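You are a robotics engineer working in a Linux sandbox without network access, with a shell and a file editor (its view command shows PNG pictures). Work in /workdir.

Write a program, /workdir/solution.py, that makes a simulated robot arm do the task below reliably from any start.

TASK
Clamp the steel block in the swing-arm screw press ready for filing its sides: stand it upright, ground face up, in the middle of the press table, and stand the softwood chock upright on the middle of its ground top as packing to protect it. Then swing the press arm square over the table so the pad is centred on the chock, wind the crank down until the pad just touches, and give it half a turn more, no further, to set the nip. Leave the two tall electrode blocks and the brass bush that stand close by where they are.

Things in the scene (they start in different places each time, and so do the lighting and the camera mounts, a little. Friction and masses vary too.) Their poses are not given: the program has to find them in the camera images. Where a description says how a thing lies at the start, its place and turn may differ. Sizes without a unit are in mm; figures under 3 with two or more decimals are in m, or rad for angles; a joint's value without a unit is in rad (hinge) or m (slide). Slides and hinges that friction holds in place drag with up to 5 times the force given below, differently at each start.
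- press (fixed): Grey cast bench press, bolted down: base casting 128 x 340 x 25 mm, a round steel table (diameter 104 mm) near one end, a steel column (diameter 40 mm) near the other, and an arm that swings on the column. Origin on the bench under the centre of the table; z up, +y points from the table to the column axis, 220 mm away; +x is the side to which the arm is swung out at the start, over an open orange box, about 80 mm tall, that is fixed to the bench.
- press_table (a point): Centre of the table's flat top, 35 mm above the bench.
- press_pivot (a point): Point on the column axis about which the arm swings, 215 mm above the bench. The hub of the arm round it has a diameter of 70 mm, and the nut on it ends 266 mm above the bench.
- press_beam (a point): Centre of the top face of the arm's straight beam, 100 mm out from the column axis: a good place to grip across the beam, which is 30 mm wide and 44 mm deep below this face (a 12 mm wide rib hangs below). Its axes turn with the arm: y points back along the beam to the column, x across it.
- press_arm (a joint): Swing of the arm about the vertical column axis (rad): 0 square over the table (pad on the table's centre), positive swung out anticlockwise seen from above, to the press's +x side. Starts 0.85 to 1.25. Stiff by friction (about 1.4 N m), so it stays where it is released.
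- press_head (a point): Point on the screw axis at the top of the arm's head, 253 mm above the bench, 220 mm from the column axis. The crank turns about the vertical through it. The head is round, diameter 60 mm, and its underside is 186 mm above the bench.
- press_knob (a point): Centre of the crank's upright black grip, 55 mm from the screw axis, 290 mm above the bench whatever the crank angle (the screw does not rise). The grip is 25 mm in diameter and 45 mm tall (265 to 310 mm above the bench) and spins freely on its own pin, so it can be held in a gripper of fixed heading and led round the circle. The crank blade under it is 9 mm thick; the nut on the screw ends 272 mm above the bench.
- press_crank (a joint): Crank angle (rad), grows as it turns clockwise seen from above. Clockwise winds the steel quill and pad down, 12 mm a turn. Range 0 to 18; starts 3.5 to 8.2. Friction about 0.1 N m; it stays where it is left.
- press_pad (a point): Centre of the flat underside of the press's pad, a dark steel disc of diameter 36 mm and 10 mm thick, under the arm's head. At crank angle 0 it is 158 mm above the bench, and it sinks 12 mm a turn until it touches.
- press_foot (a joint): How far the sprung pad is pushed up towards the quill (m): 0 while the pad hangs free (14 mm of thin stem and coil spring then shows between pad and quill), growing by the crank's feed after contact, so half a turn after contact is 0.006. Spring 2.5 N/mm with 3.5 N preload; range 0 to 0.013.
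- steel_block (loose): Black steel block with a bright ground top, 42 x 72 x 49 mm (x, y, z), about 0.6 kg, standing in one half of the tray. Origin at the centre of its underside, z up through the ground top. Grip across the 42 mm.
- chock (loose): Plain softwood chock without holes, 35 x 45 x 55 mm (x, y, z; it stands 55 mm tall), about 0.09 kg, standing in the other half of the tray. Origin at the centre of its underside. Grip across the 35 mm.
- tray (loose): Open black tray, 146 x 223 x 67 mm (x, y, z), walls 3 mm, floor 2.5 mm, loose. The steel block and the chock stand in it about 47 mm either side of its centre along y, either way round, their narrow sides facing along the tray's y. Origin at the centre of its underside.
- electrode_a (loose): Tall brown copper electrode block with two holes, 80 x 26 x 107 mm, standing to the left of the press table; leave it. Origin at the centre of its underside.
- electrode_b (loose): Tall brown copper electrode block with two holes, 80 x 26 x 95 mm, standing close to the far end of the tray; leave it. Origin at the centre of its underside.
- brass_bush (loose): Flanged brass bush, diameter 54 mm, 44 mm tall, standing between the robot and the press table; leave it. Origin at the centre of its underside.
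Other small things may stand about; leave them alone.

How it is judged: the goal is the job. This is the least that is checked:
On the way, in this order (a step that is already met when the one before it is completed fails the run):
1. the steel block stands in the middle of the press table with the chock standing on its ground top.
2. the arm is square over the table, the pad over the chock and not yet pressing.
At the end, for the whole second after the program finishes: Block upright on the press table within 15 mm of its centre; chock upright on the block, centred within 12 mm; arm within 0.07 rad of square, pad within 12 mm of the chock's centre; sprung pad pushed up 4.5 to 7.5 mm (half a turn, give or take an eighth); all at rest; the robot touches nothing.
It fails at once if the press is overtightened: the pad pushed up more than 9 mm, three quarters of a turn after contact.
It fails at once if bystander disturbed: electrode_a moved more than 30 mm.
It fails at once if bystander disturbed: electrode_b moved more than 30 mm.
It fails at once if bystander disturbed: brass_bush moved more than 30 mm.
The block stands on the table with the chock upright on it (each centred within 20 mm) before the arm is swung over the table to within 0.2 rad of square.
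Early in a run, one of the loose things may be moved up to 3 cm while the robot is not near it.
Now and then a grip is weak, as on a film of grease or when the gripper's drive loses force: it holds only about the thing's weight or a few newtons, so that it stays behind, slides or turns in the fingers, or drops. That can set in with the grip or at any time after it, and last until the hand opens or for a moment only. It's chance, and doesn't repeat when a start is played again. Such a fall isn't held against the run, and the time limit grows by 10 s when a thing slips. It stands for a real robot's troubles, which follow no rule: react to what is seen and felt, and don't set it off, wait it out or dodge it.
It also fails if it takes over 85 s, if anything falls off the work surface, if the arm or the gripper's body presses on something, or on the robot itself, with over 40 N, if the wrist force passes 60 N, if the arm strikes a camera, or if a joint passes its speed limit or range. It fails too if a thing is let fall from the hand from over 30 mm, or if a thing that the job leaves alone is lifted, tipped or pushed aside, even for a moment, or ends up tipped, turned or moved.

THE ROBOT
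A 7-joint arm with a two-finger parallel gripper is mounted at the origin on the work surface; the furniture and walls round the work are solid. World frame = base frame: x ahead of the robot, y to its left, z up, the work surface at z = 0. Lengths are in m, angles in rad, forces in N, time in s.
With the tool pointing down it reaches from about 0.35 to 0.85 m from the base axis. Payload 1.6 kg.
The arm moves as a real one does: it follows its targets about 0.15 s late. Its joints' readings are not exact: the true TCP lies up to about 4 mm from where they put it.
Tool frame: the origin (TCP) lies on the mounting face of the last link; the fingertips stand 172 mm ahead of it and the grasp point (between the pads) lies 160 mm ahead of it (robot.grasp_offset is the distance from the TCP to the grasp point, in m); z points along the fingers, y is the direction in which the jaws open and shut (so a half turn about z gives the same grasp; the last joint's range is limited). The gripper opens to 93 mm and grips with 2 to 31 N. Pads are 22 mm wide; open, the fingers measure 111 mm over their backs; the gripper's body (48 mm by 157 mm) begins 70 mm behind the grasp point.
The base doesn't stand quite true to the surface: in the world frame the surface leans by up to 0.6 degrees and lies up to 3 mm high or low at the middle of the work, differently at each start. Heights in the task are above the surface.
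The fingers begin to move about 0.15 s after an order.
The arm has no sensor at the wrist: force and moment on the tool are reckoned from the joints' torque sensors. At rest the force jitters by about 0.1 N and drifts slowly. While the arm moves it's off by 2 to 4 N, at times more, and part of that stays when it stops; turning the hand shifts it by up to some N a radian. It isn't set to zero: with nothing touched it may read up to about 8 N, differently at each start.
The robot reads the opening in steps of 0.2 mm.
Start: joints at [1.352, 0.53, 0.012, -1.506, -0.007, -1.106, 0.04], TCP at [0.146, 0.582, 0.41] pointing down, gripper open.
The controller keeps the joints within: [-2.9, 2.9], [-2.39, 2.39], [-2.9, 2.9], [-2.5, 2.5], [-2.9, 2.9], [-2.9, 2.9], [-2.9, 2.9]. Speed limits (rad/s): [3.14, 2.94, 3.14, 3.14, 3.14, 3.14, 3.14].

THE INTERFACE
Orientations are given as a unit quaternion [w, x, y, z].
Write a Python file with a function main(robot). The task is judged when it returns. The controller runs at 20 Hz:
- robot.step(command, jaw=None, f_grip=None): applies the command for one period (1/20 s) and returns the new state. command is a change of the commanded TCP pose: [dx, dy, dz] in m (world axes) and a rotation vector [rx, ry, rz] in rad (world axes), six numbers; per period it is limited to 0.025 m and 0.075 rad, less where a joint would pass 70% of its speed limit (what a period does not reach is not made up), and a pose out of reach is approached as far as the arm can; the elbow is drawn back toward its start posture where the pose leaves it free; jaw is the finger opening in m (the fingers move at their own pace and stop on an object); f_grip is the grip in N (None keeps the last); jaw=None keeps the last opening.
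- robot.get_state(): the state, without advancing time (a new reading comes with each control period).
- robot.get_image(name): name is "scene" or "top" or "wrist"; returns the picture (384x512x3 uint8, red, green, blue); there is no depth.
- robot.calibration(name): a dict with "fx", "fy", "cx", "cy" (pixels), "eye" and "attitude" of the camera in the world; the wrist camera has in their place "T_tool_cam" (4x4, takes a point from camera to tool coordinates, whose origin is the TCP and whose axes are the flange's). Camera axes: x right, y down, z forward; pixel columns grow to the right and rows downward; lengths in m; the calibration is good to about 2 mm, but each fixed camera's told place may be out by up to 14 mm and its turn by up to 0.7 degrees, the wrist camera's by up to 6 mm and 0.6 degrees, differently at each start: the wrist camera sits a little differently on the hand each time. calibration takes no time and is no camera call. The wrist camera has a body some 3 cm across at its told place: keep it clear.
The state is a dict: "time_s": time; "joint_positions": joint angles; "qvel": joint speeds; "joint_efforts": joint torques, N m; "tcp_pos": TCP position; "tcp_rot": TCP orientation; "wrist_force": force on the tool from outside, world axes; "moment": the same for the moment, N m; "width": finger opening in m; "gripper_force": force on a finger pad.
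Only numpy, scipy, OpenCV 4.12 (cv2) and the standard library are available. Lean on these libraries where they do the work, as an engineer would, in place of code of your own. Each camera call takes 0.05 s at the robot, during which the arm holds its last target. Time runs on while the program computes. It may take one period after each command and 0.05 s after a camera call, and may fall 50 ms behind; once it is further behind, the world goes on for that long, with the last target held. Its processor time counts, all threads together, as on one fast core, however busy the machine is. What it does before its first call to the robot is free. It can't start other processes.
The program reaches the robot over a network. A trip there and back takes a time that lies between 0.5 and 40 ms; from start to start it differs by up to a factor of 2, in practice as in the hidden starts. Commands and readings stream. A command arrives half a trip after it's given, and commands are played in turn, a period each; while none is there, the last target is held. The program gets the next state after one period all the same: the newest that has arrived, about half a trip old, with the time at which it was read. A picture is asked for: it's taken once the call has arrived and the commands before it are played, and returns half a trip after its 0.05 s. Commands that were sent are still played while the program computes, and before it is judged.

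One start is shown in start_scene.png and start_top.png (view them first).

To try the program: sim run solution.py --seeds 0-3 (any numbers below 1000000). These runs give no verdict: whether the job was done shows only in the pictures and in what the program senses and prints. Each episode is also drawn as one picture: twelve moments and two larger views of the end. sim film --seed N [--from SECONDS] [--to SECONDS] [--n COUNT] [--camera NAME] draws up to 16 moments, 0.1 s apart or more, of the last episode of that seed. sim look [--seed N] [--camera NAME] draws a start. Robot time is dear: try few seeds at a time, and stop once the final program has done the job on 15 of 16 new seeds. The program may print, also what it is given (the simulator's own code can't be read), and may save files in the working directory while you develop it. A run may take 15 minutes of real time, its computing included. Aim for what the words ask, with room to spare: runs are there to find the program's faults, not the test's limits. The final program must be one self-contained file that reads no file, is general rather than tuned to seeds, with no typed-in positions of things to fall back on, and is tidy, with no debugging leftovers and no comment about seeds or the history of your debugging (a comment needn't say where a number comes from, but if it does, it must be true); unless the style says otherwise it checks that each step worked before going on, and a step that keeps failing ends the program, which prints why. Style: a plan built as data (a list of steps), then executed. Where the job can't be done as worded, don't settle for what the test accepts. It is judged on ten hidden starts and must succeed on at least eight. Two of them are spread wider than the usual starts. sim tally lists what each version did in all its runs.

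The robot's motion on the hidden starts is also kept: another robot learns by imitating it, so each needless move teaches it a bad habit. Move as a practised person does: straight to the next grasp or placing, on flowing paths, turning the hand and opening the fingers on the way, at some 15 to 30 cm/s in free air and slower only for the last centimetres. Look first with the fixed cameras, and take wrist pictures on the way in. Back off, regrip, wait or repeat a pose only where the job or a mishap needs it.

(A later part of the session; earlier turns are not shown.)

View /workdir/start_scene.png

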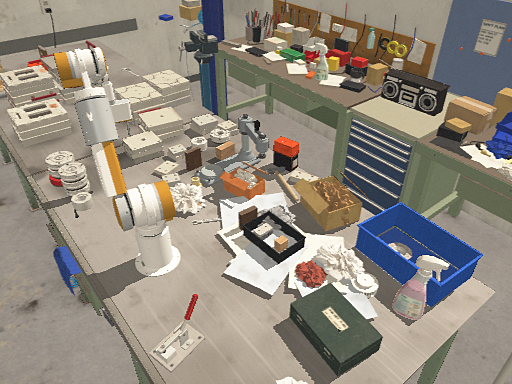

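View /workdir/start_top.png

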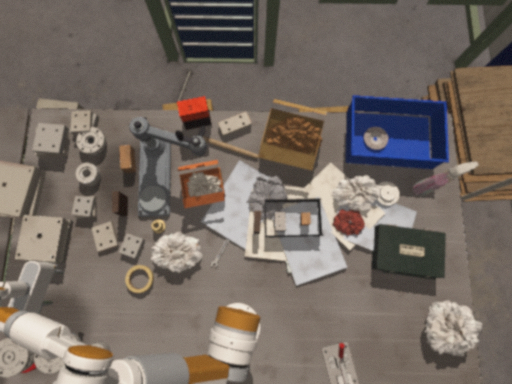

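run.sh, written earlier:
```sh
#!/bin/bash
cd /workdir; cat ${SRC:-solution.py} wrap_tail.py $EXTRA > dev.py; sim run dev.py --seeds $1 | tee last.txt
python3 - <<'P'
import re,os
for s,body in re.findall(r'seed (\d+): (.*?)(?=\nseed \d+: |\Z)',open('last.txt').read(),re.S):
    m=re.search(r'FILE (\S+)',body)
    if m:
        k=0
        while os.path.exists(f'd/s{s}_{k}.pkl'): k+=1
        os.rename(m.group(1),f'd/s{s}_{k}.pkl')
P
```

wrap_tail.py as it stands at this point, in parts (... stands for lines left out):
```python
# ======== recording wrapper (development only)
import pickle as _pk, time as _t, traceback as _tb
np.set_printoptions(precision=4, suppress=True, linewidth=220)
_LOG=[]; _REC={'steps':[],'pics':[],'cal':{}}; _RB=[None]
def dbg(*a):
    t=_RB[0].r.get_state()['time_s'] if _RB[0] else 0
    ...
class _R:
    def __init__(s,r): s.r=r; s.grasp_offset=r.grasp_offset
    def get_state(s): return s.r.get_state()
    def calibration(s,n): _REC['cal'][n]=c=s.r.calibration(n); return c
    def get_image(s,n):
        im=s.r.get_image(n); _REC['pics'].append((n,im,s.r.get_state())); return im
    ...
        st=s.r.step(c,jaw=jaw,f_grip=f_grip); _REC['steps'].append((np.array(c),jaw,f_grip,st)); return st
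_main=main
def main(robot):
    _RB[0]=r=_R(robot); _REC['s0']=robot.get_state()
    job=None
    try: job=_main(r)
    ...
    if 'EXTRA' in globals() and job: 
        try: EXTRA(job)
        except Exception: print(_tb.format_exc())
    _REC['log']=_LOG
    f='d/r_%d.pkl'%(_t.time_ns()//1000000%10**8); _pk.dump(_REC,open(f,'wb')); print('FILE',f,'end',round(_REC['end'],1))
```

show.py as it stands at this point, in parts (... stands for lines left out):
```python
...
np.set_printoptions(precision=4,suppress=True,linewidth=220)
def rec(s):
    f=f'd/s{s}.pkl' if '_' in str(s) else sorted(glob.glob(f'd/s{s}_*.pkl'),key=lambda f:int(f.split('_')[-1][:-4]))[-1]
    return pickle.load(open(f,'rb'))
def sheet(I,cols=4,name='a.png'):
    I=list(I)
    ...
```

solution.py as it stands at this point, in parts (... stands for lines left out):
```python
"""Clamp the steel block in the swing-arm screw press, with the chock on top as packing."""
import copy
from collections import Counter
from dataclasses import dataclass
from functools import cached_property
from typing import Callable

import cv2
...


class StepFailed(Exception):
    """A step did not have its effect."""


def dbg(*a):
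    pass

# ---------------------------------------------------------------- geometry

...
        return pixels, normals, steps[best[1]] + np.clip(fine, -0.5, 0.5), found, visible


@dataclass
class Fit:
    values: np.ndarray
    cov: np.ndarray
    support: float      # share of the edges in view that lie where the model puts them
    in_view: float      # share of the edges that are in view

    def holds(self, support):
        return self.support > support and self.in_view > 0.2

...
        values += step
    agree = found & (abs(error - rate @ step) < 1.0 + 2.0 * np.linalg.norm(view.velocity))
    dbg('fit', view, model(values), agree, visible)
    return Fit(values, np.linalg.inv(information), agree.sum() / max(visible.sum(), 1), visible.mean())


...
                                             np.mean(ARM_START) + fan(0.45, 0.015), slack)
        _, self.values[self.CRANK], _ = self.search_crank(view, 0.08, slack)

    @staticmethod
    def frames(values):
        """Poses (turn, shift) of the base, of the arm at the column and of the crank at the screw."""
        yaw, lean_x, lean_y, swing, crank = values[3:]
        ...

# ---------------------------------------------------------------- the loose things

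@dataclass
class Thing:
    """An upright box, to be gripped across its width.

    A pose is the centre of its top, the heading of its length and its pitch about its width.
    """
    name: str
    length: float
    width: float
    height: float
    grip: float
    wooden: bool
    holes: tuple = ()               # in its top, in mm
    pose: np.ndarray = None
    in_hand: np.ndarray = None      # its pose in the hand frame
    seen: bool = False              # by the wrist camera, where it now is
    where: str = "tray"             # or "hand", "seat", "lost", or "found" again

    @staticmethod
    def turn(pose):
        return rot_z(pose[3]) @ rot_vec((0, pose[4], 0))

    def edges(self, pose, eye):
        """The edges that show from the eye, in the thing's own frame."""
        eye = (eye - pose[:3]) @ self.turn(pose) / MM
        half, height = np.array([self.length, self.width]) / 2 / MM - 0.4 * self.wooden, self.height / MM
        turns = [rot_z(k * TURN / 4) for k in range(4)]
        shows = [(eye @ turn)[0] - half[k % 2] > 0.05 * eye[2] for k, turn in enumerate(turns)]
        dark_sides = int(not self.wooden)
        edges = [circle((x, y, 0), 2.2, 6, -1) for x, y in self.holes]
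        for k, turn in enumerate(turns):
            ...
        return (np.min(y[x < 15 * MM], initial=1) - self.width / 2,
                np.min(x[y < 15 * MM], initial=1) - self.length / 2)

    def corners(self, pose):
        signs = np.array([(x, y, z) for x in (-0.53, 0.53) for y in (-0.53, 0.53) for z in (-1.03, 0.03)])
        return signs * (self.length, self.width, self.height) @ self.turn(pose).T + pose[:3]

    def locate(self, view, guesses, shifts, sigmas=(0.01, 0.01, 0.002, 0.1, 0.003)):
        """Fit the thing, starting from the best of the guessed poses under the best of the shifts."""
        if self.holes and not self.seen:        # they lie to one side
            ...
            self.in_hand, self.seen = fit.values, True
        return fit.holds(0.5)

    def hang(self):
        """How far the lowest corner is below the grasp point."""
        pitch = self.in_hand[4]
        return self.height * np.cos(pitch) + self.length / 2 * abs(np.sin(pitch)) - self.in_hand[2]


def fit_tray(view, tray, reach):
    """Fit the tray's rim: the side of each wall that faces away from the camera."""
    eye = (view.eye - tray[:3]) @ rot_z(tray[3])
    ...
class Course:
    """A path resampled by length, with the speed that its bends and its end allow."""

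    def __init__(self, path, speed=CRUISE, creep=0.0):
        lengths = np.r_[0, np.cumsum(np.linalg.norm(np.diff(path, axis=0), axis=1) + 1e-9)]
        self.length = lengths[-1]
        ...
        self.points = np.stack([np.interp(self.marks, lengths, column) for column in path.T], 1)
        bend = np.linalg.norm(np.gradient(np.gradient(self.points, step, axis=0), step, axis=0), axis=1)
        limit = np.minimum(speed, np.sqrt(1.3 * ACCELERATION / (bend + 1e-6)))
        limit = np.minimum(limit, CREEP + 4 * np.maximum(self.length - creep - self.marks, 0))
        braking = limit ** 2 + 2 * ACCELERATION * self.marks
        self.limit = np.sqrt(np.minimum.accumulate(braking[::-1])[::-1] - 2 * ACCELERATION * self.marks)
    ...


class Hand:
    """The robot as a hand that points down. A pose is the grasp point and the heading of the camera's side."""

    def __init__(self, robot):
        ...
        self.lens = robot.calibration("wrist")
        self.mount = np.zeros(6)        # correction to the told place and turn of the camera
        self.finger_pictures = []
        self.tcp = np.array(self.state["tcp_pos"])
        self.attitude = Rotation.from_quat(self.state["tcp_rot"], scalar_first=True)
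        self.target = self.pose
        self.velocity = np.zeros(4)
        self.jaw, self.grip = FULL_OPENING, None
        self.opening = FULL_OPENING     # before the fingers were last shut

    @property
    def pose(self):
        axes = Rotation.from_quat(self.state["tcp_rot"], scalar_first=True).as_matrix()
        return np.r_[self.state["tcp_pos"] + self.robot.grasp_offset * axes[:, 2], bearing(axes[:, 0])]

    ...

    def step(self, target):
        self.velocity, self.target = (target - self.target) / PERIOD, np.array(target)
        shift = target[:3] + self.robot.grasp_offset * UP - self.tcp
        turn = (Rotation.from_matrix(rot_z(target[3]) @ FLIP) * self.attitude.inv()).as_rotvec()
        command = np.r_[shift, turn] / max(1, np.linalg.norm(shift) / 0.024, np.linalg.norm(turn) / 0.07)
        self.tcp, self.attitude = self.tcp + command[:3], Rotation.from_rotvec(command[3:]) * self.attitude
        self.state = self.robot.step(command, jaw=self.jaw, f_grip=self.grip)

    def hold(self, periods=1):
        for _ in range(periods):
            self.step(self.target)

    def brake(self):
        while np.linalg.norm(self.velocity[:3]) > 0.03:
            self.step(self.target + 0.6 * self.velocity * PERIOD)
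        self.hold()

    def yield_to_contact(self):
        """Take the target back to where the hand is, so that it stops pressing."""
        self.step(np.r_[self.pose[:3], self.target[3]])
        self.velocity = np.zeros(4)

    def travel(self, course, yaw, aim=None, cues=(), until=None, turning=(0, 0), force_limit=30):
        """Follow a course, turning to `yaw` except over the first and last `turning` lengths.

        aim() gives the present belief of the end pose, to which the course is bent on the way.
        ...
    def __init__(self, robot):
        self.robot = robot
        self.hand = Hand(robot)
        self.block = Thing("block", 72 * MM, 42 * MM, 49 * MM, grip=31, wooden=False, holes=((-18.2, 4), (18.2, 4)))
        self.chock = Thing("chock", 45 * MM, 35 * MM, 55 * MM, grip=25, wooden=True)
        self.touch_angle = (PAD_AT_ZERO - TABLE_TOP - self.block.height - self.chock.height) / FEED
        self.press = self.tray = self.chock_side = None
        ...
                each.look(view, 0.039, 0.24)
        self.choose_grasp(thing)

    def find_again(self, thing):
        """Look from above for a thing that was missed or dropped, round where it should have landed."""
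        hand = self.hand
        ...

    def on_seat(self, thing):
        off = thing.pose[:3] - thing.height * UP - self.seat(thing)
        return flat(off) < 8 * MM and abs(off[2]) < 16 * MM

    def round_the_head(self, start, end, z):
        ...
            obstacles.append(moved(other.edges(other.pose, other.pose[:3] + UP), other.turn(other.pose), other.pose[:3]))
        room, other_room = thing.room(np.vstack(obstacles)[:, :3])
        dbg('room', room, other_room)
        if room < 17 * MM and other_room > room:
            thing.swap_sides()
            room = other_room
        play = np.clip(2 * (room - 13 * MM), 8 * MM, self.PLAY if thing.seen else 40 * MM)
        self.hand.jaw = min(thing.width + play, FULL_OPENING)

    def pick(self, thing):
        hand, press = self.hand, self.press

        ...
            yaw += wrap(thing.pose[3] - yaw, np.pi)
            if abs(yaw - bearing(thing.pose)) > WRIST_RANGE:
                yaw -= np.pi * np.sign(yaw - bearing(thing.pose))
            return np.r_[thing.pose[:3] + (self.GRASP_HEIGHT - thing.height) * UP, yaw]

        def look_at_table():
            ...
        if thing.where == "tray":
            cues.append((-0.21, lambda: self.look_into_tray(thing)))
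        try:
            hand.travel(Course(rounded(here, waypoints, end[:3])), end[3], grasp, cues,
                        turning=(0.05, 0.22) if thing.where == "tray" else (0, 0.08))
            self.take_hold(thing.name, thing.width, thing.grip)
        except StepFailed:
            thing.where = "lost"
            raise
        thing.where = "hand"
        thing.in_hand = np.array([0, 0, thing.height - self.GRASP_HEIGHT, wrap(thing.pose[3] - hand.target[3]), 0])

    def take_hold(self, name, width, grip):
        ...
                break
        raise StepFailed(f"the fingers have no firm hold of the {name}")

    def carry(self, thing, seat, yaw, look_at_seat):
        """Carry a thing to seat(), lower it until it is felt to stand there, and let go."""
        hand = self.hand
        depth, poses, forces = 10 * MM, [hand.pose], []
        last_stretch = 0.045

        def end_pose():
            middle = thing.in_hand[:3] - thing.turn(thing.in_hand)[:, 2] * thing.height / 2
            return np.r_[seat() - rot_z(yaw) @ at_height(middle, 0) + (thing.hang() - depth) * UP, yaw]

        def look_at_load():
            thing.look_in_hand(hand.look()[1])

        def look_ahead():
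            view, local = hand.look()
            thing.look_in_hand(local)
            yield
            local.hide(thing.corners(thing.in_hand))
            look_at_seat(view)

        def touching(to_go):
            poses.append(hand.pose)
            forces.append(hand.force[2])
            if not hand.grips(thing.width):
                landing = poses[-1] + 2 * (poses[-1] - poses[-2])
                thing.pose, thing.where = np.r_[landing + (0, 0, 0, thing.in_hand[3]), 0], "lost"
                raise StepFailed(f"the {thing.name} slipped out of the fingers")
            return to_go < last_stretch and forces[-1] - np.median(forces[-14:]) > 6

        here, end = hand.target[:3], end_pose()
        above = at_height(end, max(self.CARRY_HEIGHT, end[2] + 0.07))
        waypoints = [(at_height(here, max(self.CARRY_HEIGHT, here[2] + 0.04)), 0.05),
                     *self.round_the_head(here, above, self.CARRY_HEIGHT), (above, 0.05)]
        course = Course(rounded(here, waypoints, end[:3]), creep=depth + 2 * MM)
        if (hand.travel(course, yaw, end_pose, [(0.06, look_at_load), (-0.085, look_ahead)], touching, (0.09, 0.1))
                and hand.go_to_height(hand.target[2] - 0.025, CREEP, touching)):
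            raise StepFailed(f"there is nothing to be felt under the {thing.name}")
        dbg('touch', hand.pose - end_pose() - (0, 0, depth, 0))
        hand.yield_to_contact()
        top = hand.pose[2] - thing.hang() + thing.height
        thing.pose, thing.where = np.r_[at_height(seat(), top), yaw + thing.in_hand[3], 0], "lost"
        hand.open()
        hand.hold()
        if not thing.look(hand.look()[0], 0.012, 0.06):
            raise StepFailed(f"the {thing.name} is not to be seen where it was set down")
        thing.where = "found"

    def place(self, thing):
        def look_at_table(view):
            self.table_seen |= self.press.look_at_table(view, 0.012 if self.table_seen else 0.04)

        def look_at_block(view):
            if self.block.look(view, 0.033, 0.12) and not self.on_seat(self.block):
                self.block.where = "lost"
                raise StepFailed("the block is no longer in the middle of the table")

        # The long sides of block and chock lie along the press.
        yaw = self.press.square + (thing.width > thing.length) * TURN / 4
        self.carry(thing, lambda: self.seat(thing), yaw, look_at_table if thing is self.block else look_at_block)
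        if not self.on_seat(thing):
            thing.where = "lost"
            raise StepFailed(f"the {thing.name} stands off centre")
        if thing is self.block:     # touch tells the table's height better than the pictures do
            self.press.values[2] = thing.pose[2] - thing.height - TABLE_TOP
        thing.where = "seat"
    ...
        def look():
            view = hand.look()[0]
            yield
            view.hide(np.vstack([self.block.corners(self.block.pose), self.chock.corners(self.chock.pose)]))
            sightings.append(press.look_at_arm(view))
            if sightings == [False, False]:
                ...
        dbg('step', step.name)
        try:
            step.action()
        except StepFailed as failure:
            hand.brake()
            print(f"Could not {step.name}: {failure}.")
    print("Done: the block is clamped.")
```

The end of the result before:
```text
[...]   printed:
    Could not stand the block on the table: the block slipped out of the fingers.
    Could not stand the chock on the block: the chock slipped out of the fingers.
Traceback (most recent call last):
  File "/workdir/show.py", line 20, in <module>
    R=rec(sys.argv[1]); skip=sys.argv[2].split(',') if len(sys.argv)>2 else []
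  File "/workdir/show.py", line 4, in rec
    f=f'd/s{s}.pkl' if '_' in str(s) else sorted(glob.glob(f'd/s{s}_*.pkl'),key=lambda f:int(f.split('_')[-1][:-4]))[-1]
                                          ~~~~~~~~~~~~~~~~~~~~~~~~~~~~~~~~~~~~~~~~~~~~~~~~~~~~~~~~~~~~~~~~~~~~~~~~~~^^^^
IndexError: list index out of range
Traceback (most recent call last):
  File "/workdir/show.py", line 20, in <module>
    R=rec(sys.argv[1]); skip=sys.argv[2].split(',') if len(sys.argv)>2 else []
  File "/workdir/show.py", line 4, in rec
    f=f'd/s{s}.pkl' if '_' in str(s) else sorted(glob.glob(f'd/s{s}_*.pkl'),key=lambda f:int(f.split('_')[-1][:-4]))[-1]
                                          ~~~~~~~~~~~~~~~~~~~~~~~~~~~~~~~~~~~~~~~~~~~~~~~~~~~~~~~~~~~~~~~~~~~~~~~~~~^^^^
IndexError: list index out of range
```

```bash
cd /workdir; python3 - <<'E'
s=open('wrap_tail.py').read()
s=s.replace("_LOG=[]; _REC={'steps':[],'pics':[],'cal':{}}; _RB=[None]","""_FN='d/r_%d.pkl'%(_t.time_ns()//1000%10**11); _F=open(_FN,'wb',buffering=0); print('FILE',_FN,flush=True)
class _L(list):
    def __init__(s,n): s.n=n
    def append(s,x): list.append(s,0); _F.write(_pk.dumps((s.n,x)))
_LOG=_L('log'); _REC={'steps':_L('steps'),'pics':_L('pics')}; _RB=[None]""")
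s=s.replace("_REC['cal'][n]=c=s.r.calibration(n); return c","c=s.r.calibration(n); _L('cal').append((n,c)); return c")
s=s.replace("_REC['s0']=robot.get_state()","_L('s0').append(robot.get_state())")
s=s[:s.index("    _REC['log']=_LOG")]
open('wrap_tail.py','w').write(s)
s=open('show.py').read()
s=s.replace("    return pickle.load(open(f,'rb'))","""    F=open(f,'rb'); x=pickle.load(F)
    if isinstance(x,dict): return x
    R={k:[] for k in('log','steps','pics','cal','s0')}
    while True:
        R[x[0]].append(x[1])
        try: x=pickle.load(F)
        except Exception: break
    R['cal']=dict(R['cal']); R['s0']=R['s0'][0]; return R""")
open('show.py','w').write(s)
E
sim film --seed 12 --from 23.5 --to 29.5 --n 12 --camera wrist; sim film --seed 13 --from 17 --to 22.5 --n 12 --camera wrist
```

```text
picture: /workdir/pics/part_0_12.png
picture: /workdir/pics/part_1_13.png
```

View /workdir/pics/part_0_12.png

View /workdir/pics/part_1_13.png

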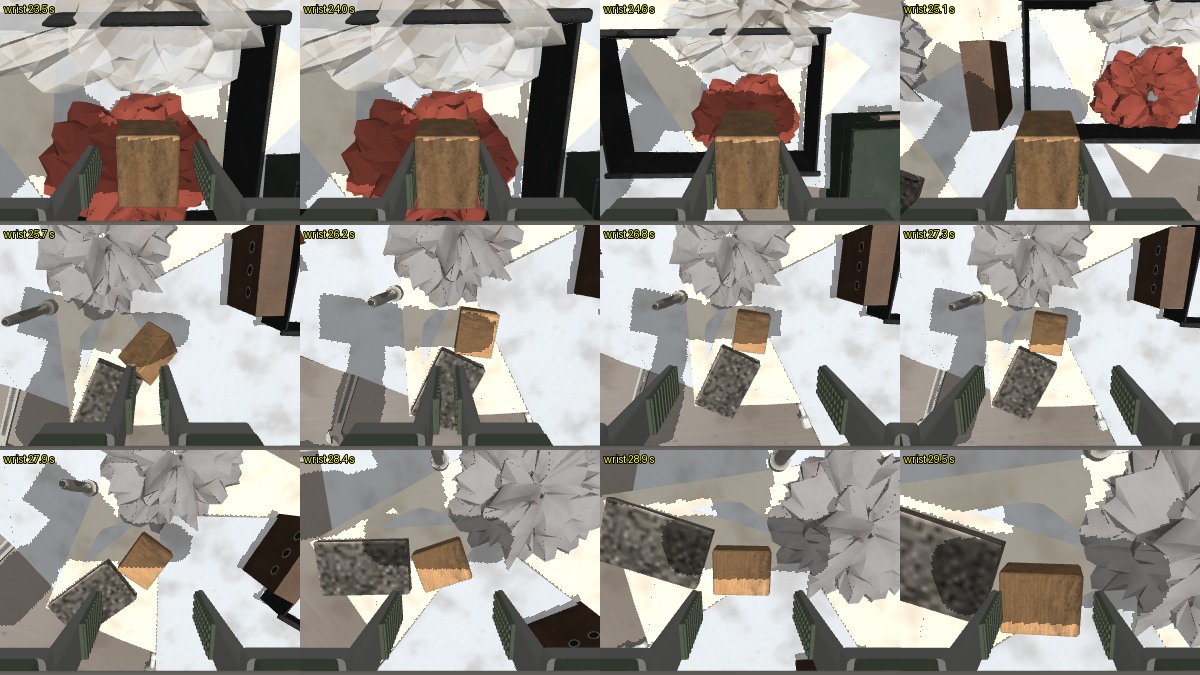

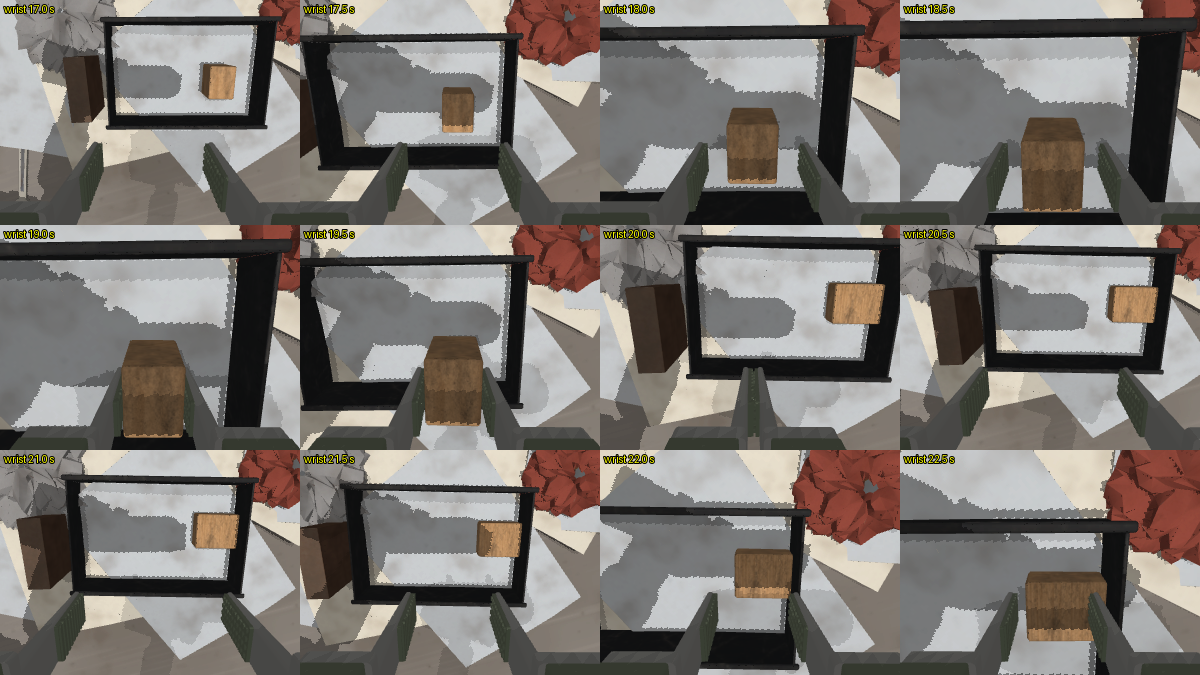

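```bash
cd /workdir; cp solution.py v3.py; python3 - <<'E'
s=open('solution.py').read()
def rep(a,b,n=1):
    global s
    assert s.count(a)>=1,a
    s=s.replace(a,b)
def between(a,b,new):
    global s
    i=s.index(a); j=s.index(b,i); s=s[:i]+new+s[j:]
rep("from collections import Counter\nfrom dataclasses import dataclass","from collections import Counter, deque\nfrom dataclasses import dataclass")
between("@dataclass\nclass Thing:","    @staticmethod\n    def turn(pose)",'''class Thing:
    """A box resting on one of its faces, to be gripped across its width.

    A pose is the centre of its top, the heading of its length and its pitch about its width.
    """

    def __init__(self, name, size, grip, wooden=False, holes=()):
        self.name, self.grip, self.wooden = name, grip, wooden
        self.size, self.top_holes = size, holes     # when upright; the holes' places are in mm
        self.rest_as(0)
        self.pose = self.in_hand = None             # in the world and in the hand frame
        self.seen = False                           # by the wrist camera, where it now is
        self.where = "tray"                         # or "hand", "seat", "lost", or "found" again

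    def rest_as(self, posture):
        """Posture 0 is upright; in 1 and 2 it lies on a side, with its top end along its length."""
        length, width, height = self.size
        self.length, self.width, self.height = (self.size, (height, width, length), (height, length, width))[posture]
        self.holes = () if posture else self.top_holes

    @property
    def upright(self):
        return self.height == self.size[2]

''')
rep("dark_sides = int(not self.wooden)","dark_sides = int(self.upright and not self.wooden)")
between("    def corners(self, pose)","    def locate(",'''    def corners(self, pose, margin=0.0):
        signs = np.array([(x, y, z) for x in (-1, 1) for y in (-1, 1) for z in (-1, 1)])
        corners = signs * (np.array([self.length, self.width, self.height]) / 2 + margin) - self.height / 2 * UP
        return corners @ self.turn(pose).T + pose[:3]

''')
between("    def hang(self)","def fit_tray",'''    def look_around(self, view, point, reach, levels):
        """Look for the thing in any posture and heading round a point, resting at one of the levels."""
        self.seen, fits = False, {}
        for posture, level in product(range(3), levels):
            self.rest_as(posture)
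            top, shifts = at_height(point, level + self.height), grid(reach, 2.5 * MM)
            if self.wooden:
                shifts = shifts[sample(view.wood, view.project(top + shifts)) > 0.5]
            if len(shifts):
                guesses = [np.r_[top, yaw, 0] for yaw in np.arange(0, np.pi, 0.1)]
                fits[posture, level] = self.locate(view, guesses, shifts, (0.01, 0.01, 0.003, 0.1, 0.003))
        best = max(fits, key=lambda key: fits[key].support + fits[key].match, default=None)
        self.seen = best is not None and fits[best].holds(0.55)
        self.rest_as(best[0] if self.seen else 0)
        if self.seen:
            self.pose = fits[best].values
        return self.seen


''')
rep("from typing","from itertools import product\nfrom typing")
rep("    in_view: float      # share of the edges that are in view\n","    in_view: float      # share of the edges that are in view\n    match: float        # see View.match\n")
rep("visible.mean())","visible.mean(),\n               view.match(model(values))[0])")
rep("def __init__(self, path, speed=CRUISE, creep=0.0):","def __init__(self, path, speed=CRUISE, creep=0.0, creep_speed=CREEP):")
rep("CREEP + 4 * np","creep_speed + 4 * np")
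# hand
rep('''    """The robot as a hand that points down. A pose is the grasp point and the heading of the camera's side."""''','''    """The robot as a hand. A pose is the grasp point and the heading of the camera's side.

    The hand points down, unless it is tilted to point ahead with the camera on top.
    """''')
rep('''        self.tcp = np.array(self.state["tcp_pos"])
        self.attitude = Rotation.from_quat(self.state["tcp_rot"], scalar_first=True)
        self.target = self.pose
''','''        self.tcp, self.attitude = self.measured()       # as commanded so far
        self.target, self.tilt = self.pose, 0.0
        self.lifts = deque([self.force[2]], maxlen=14)
''')
between("    @property\n    def pose(self)","    @property\n    def force",'''    def measured(self):
        return np.array(self.state["tcp_pos"]), Rotation.from_quat(self.state["tcp_rot"], scalar_first=True)

    def frame(self, yaw):
        return rot_z(yaw) @ rot_vec((0, -self.tilt, 0))

    @property
    def pose(self):
        tcp, attitude = self.measured()
        axes = attitude.as_matrix()
        return np.r_[tcp + self.robot.grasp_offset * axes[:, 2], wrap(bearing(axes[:, 1]) + TURN / 4)]

''')
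rep('''        shift = target[:3] + self.robot.grasp_offset * UP - self.tcp
        turn = (Rotation.from_matrix(rot_z(target[3]) @ FLIP)''','''        frame = self.frame(target[3])
        shift = target[:3] + self.robot.grasp_offset * frame[:, 2] - self.tcp
        turn = (Rotation.from_matrix(frame @ FLIP)''')
rep('''f_grip=self.grip)

    def hold''','''f_grip=self.grip)
        self.lifts.append(self.force[2])

    def touches(self):
        """True if something has just begun to push the hand up."""
        return self.lifts[-1] - np.median(self.lifts) > 6

    def tilt_to(self, angle):
        first = self.tilt
        for u in np.linspace(0, 1, 45):
            self.tilt = first + (angle - first) * ease(u)
            self.hold()
        self.hold(5)
        # The controller does not make up what the joints could not follow.
        self.tcp, self.attitude = self.measured()
        self.hold(6)

    def hold''')
rep('''Thing("block", 72 * MM, 42 * MM, 49 * MM, grip=31, wooden=False, holes''','''Thing("block", (72 * MM, 42 * MM, 49 * MM), grip=31, holes''')
rep('''Thing("chock", 45 * MM, 35 * MM, 55 * MM, grip=25,''','''Thing("chock", (45 * MM, 35 * MM, 55 * MM), grip=15,''')
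between("    def find_again(","    def seat(",'''    def ground(self, point, thing):
        """The height of what the thing would rest on at a point."""
        if thing is self.chock and flat(point - self.block.pose[:3]) < 30 * MM:
            return self.block.pose[2]
        if flat(point - self.tray[:3]) > flat(point - self.press.table):
            return self.press.ground(point)
        in_tray = np.all(abs((point - self.tray[:3]) @ rot_z(self.tray[3]))[:2] < TRAY[:2] / 2)
        return self.tray[2] + TRAY_FLOOR * in_tray

    def find_again(self, thing):
        """Look from above for a thing that was missed or dropped, round where it should have landed."""
        hand, landing = self.hand, thing.pose[:3]
        if hand.tilt:
            hand.go_to_height(0.21)
            hand.tilt_to(0.0)
        hand.jaw = FULL_OPENING
        for height, reach in ((0.21, 0.09), (0.31, 0.17)):
            here, above = hand.target[:3], at_height(landing, height)
            hand.travel(Course(rounded(here, [(at_height(here, max(here[2], 0.19)), 0.06)], above)), hand.target[3])
            hand.hold(2)
            levels = {round(self.ground(landing + shift, thing) / 0.003) * 0.003 for shift in grid(reach, 0.02)}
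            if thing.look_around(hand.look()[0], landing, reach, levels):
                break
        else:       # it may lie under a rag: feel for it
            thing.pose[2] = self.ground(landing, thing) + thing.height
        if thing is self.block and not thing.upright:
            raise GiveUp("the block has fallen on its side")
        if flat(thing.pose[:3] - self.press.head) < 0.15:
            raise GiveUp(f"the {thing.name} has fallen under the press arm, where the hand cannot go")
        thing.where = "seat" if thing.seen and self.on_seat(thing) else "found"

''')
rep("return flat(off) < 8 * MM","return thing.upright and flat(off) < 8 * MM")
rep('''    """A step did not have its effect."""
''','''    """A step did not have its effect."""


class GiveUp(Exception):
    """The job cannot be carried on."""
''')
rep("if room < 17 * MM and other_room > room:","if room < 17 * MM and other_room > room and thing.seen:")
rep("return np.r_[thing.pose[:3] + (self.GRASP_HEIGHT - thing.height) * UP, yaw]","return np.r_[thing.pose[:3] - self.bite(thing) * UP, yaw]")
rep("thing.height - self.GRASP_HEIGHT, wrap(","self.bite(thing), wrap(")
rep("    def pick(self, thing):",'''    def bite(self, thing):
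        """How far below its top a thing is gripped."""
        return max(thing.height - self.GRASP_HEIGHT, 12 * MM)

    def pick(self, thing):''')
between("        try:\n            hand.travel(Course(rounded(here, waypoints, end[:3])), end[3], grasp, cues,","            self.take_hold(thing.name",'''        path = rounded(here, waypoints, end[:3])
        try:
            if thing.where == "tray":
                hand.travel(Course(path), end[3], grasp, cues, turning=(0.05, 0.22))
            elif not hand.travel(Course(path, creep=0.05, creep_speed=0.03), end[3], grasp, cues,
                                 lambda to_go: to_go < 0.06 and hand.touches(), turning=(0, 0.09)):
                hand.yield_to_contact()
                raise StepFailed(f"a finger came down on something beside the {thing.name}")
''')
between("    def carry(","    def place(",'''    def carry(self, thing, seat, yaw, look_at_seat):
        """Carry a thing to seat(), lower it until it is felt to rest there, and let go.

        A thing that lies on its side with its top end free is stood up by tilting the hand.
        """
        hand, depth, last = self.hand, 10 * MM, self.hand.pose

        def load():
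            return thing.corners(thing.in_hand) @ hand.frame(yaw).T

        def end_pose():
            return np.r_[seat() - at_height(load().mean(0), load()[:, 2].min() + depth), yaw]

        def look_at_load():
            thing.look_in_hand(hand.look()[1])

        def look_ahead():
            view, local = hand.look()
            thing.look_in_hand(local)
            yield
            local.hide(thing.corners(thing.in_hand, 2 * MM))
            look_at_seat(view)

        def check_grip(_):
            nonlocal last
            before, last = last, hand.pose
            if not hand.grips(thing.width):
                thing.pose, thing.where = np.r_[last + 2 * (last - before) + (0, 0, 0, thing.in_hand[3]), 0], "lost"
                raise StepFailed(f"the {thing.name} slipped out of the fingers")

        def down(to_go):
            check_grip(to_go)
            return to_go < 0.045 and hand.touches()

        here, end = hand.target[:3], end_pose()
        above = at_height(end, max(self.CARRY_HEIGHT, end[2] + 0.07))
        waypoints = [(at_height(here, max(self.CARRY_HEIGHT, here[2] + 0.04)), 0.05),
                     *self.round_the_head(here, above, self.CARRY_HEIGHT)]
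        cues = [(0.06, look_at_load), (-0.085, look_ahead)]
        if thing.length == thing.size[2] and not hand.tilt:
            hand.travel(Course(rounded(here, waypoints, above)), yaw, None, cues[:1], check_grip, (0.09, 0))
            hand.tilt_to(TURN / 4)
        if hand.tilt:
            end = end_pose()
            path, cues = rounded(hand.target[:3], [(end[:3] + 0.05 * UP, 0.02)], end[:3]), []
        else:
            path = rounded(here, waypoints + [(above, 0.05)], end[:3])
        if (hand.travel(Course(path, creep=depth + 2 * MM), yaw, end_pose, cues, down, (0.09, 0.1))
                and hand.go_to_height(hand.target[2] - 0.025, CREEP, down)):
            raise StepFailed(f"there is nothing to be felt under the {thing.name}")
        dbg('touch', hand.pose - end_pose() - (0, 0, depth, 0))
        hand.yield_to_contact()
        top = hand.pose[2] + load()[:, 2].min() + thing.height
        thing.pose, thing.where = np.r_[at_height(seat(), top), yaw + thing.in_hand[3], 0], "lost"
        hand.open()
        hand.hold()
        if not hand.tilt and thing.look(hand.look()[0], 0.012, 0.06):
            thing.where = "found"

''')
between("        if not self.on_seat(thing):\n            thing.where = \"lost\"","        if thing is self.block:     # touch",'''        if thing.where != "found" or not self.on_seat(thing):
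            thing.where = "lost"
            return
''')
rep("thing.corners(self.block.pose)","XX") if 0 else None
rep("self.block.corners(self.block.pose), self.chock.corners(self.chock.pose)","thing.corners(thing.pose, 2 * MM) for thing in (self.block, self.chock)")
rep('''        except StepFailed as failure:
            hand.brake()''','''        except GiveUp as reason:
            print(f"Giving up: {reason}.")
            return
        except StepFailed as failure:
            hand.brake()''')
rep("TRIES = 4","TRIES = 5")
open('solution.py','w').write(s)
E
cat > inj.sh <<'E'
sed "s/@@/$2/" inject_t.py > inject.py; EXTRA=inject.py ./run.sh $1 | grep -v -e "run$"
E
bash inj.sh 12 "chock=[1.5],knob=[1.5]"; python3 show.py 12 wind,look,swing,press,mount,crank,wood,tray
```

View /workdir/a.png

```text
seed 12: stopped at 27.97 s: the arm or the gripper's body pressed on something with over 40 N (arm upper2 on bench_b_c1) (27.97 s, 0.52 s of it while the program computed)
  peaks (forces smoothed over 0.04 s; joint_speed as a share of its limit): {'wrist_N': 14.99, 'joint_speed': 0.52}
  printed:
    FILE d/r_20345277038.pkl
    Could not stand the chock on the block: the chock slipped out of the fingers.
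seed 12 drawn, picture: /workdir/pics/film_39_12.png
0.00 step find the press and the tray
0.51 survey [ 0.466  0.372  0.    -1.61   0.     0.     0.93   4.01 ] [ 0.43   -0.388   0.      2.9671] 1
0.51 step pick up the block
4.55 thing block 0.7584 [ 0.442  -0.3565  0.0517  6.1269 -0.0001] [ 0.009  -0.0015  0.    ] 0.9178 1.0
4.60 thing chock 1.2076 [ 0.4078 -0.4495  0.0582  2.972  -0.    ] [-0.0105 -0.0015 -0.    ] 0.8333 1.0
4.60 room 0.0353 0.0248
4.97 thing block 0.7034 [ 0.4429 -0.3561  0.052   6.1164  0.0002] [0.0015 0.     0.    ] 0.9437 1.0
6.07 close 0.042 30.9135
6.07 step stand the block on the table
6.53 thing block 0.4598 [0.0001 0.0001 0.0146 0.0004 0.0055] [ 0.     0.    -0.002] 0.9394 0.4648
9.53 thing block 0.4404 [0.0002 0.     0.0149 0.0008 0.0062] [0. 0. 0.] 0.9394 0.4648
10.68 touch [ 0.      0.0004 -0.0019  0.0005]
11.10 thing block 0.5113 [ 0.459   0.3601  0.0801 -0.0272  0.0003] [0. 0. 0.] 0.8723 0.662
11.10 step pick up the chock
14.67 thing chock 1.2705 [ 0.4083 -0.4491  0.0579  2.973  -0.0001] [0. 0. 0.] 0.8485 1.0
14.67 room 0.0379 0.0379
15.08 thing chock 1.1323 [ 0.409  -0.4488  0.0582  2.9697 -0.0002] [0.0015 0.     0.    ] 0.8814 1.0
16.18 close 0.035 14.9955
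16.18 step stand the chock on the block
16.64 thing chock 0.7134 [ 0.0002 -0.0001  0.0206  3.1416 -0.0085] [ 0.     0.    -0.002] 1.0 0.322
17.69 INJECT chock [ 0.3925 -0.264   0.3237]
18.39 step find the chock again
19.40 thing chock 0.9558 [ 0.3801 -0.1128  0.0579  0.9986 -0.    ] [0.     0.0125 0.    ] 0.5246 1.0
19.47 thing chock 0.9858 [ 0.3889 -0.1123  0.0482  2.5868 -0.    ] [0.0075 0.0125 0.    ] 0.6271 1.0
19.47 thing chock 1.2441 [ 0.383  -0.115   0.038   2.5757  0.    ] [0.0025 0.01   0.    ] 0.8644 1.0
19.47 step pick up the chock
19.47 room 0.9775 0.9725
20.23 thing chock 1.2267 [ 0.3839 -0.115   0.0383  2.5825  0.0001] [0. 0. 0.] 0.8475 1.0
22.68 close 0.045 14.9974
22.68 step stand the chock on the block
23.15 thing chock 0.8609 [-0.0005 -0.0001  0.008  -3.1419 -0.0163] [-0.001  0.    -0.004] 0.9259 0.4576
gaps [(1.8, 0.18), (19.3, 0.18)]
```

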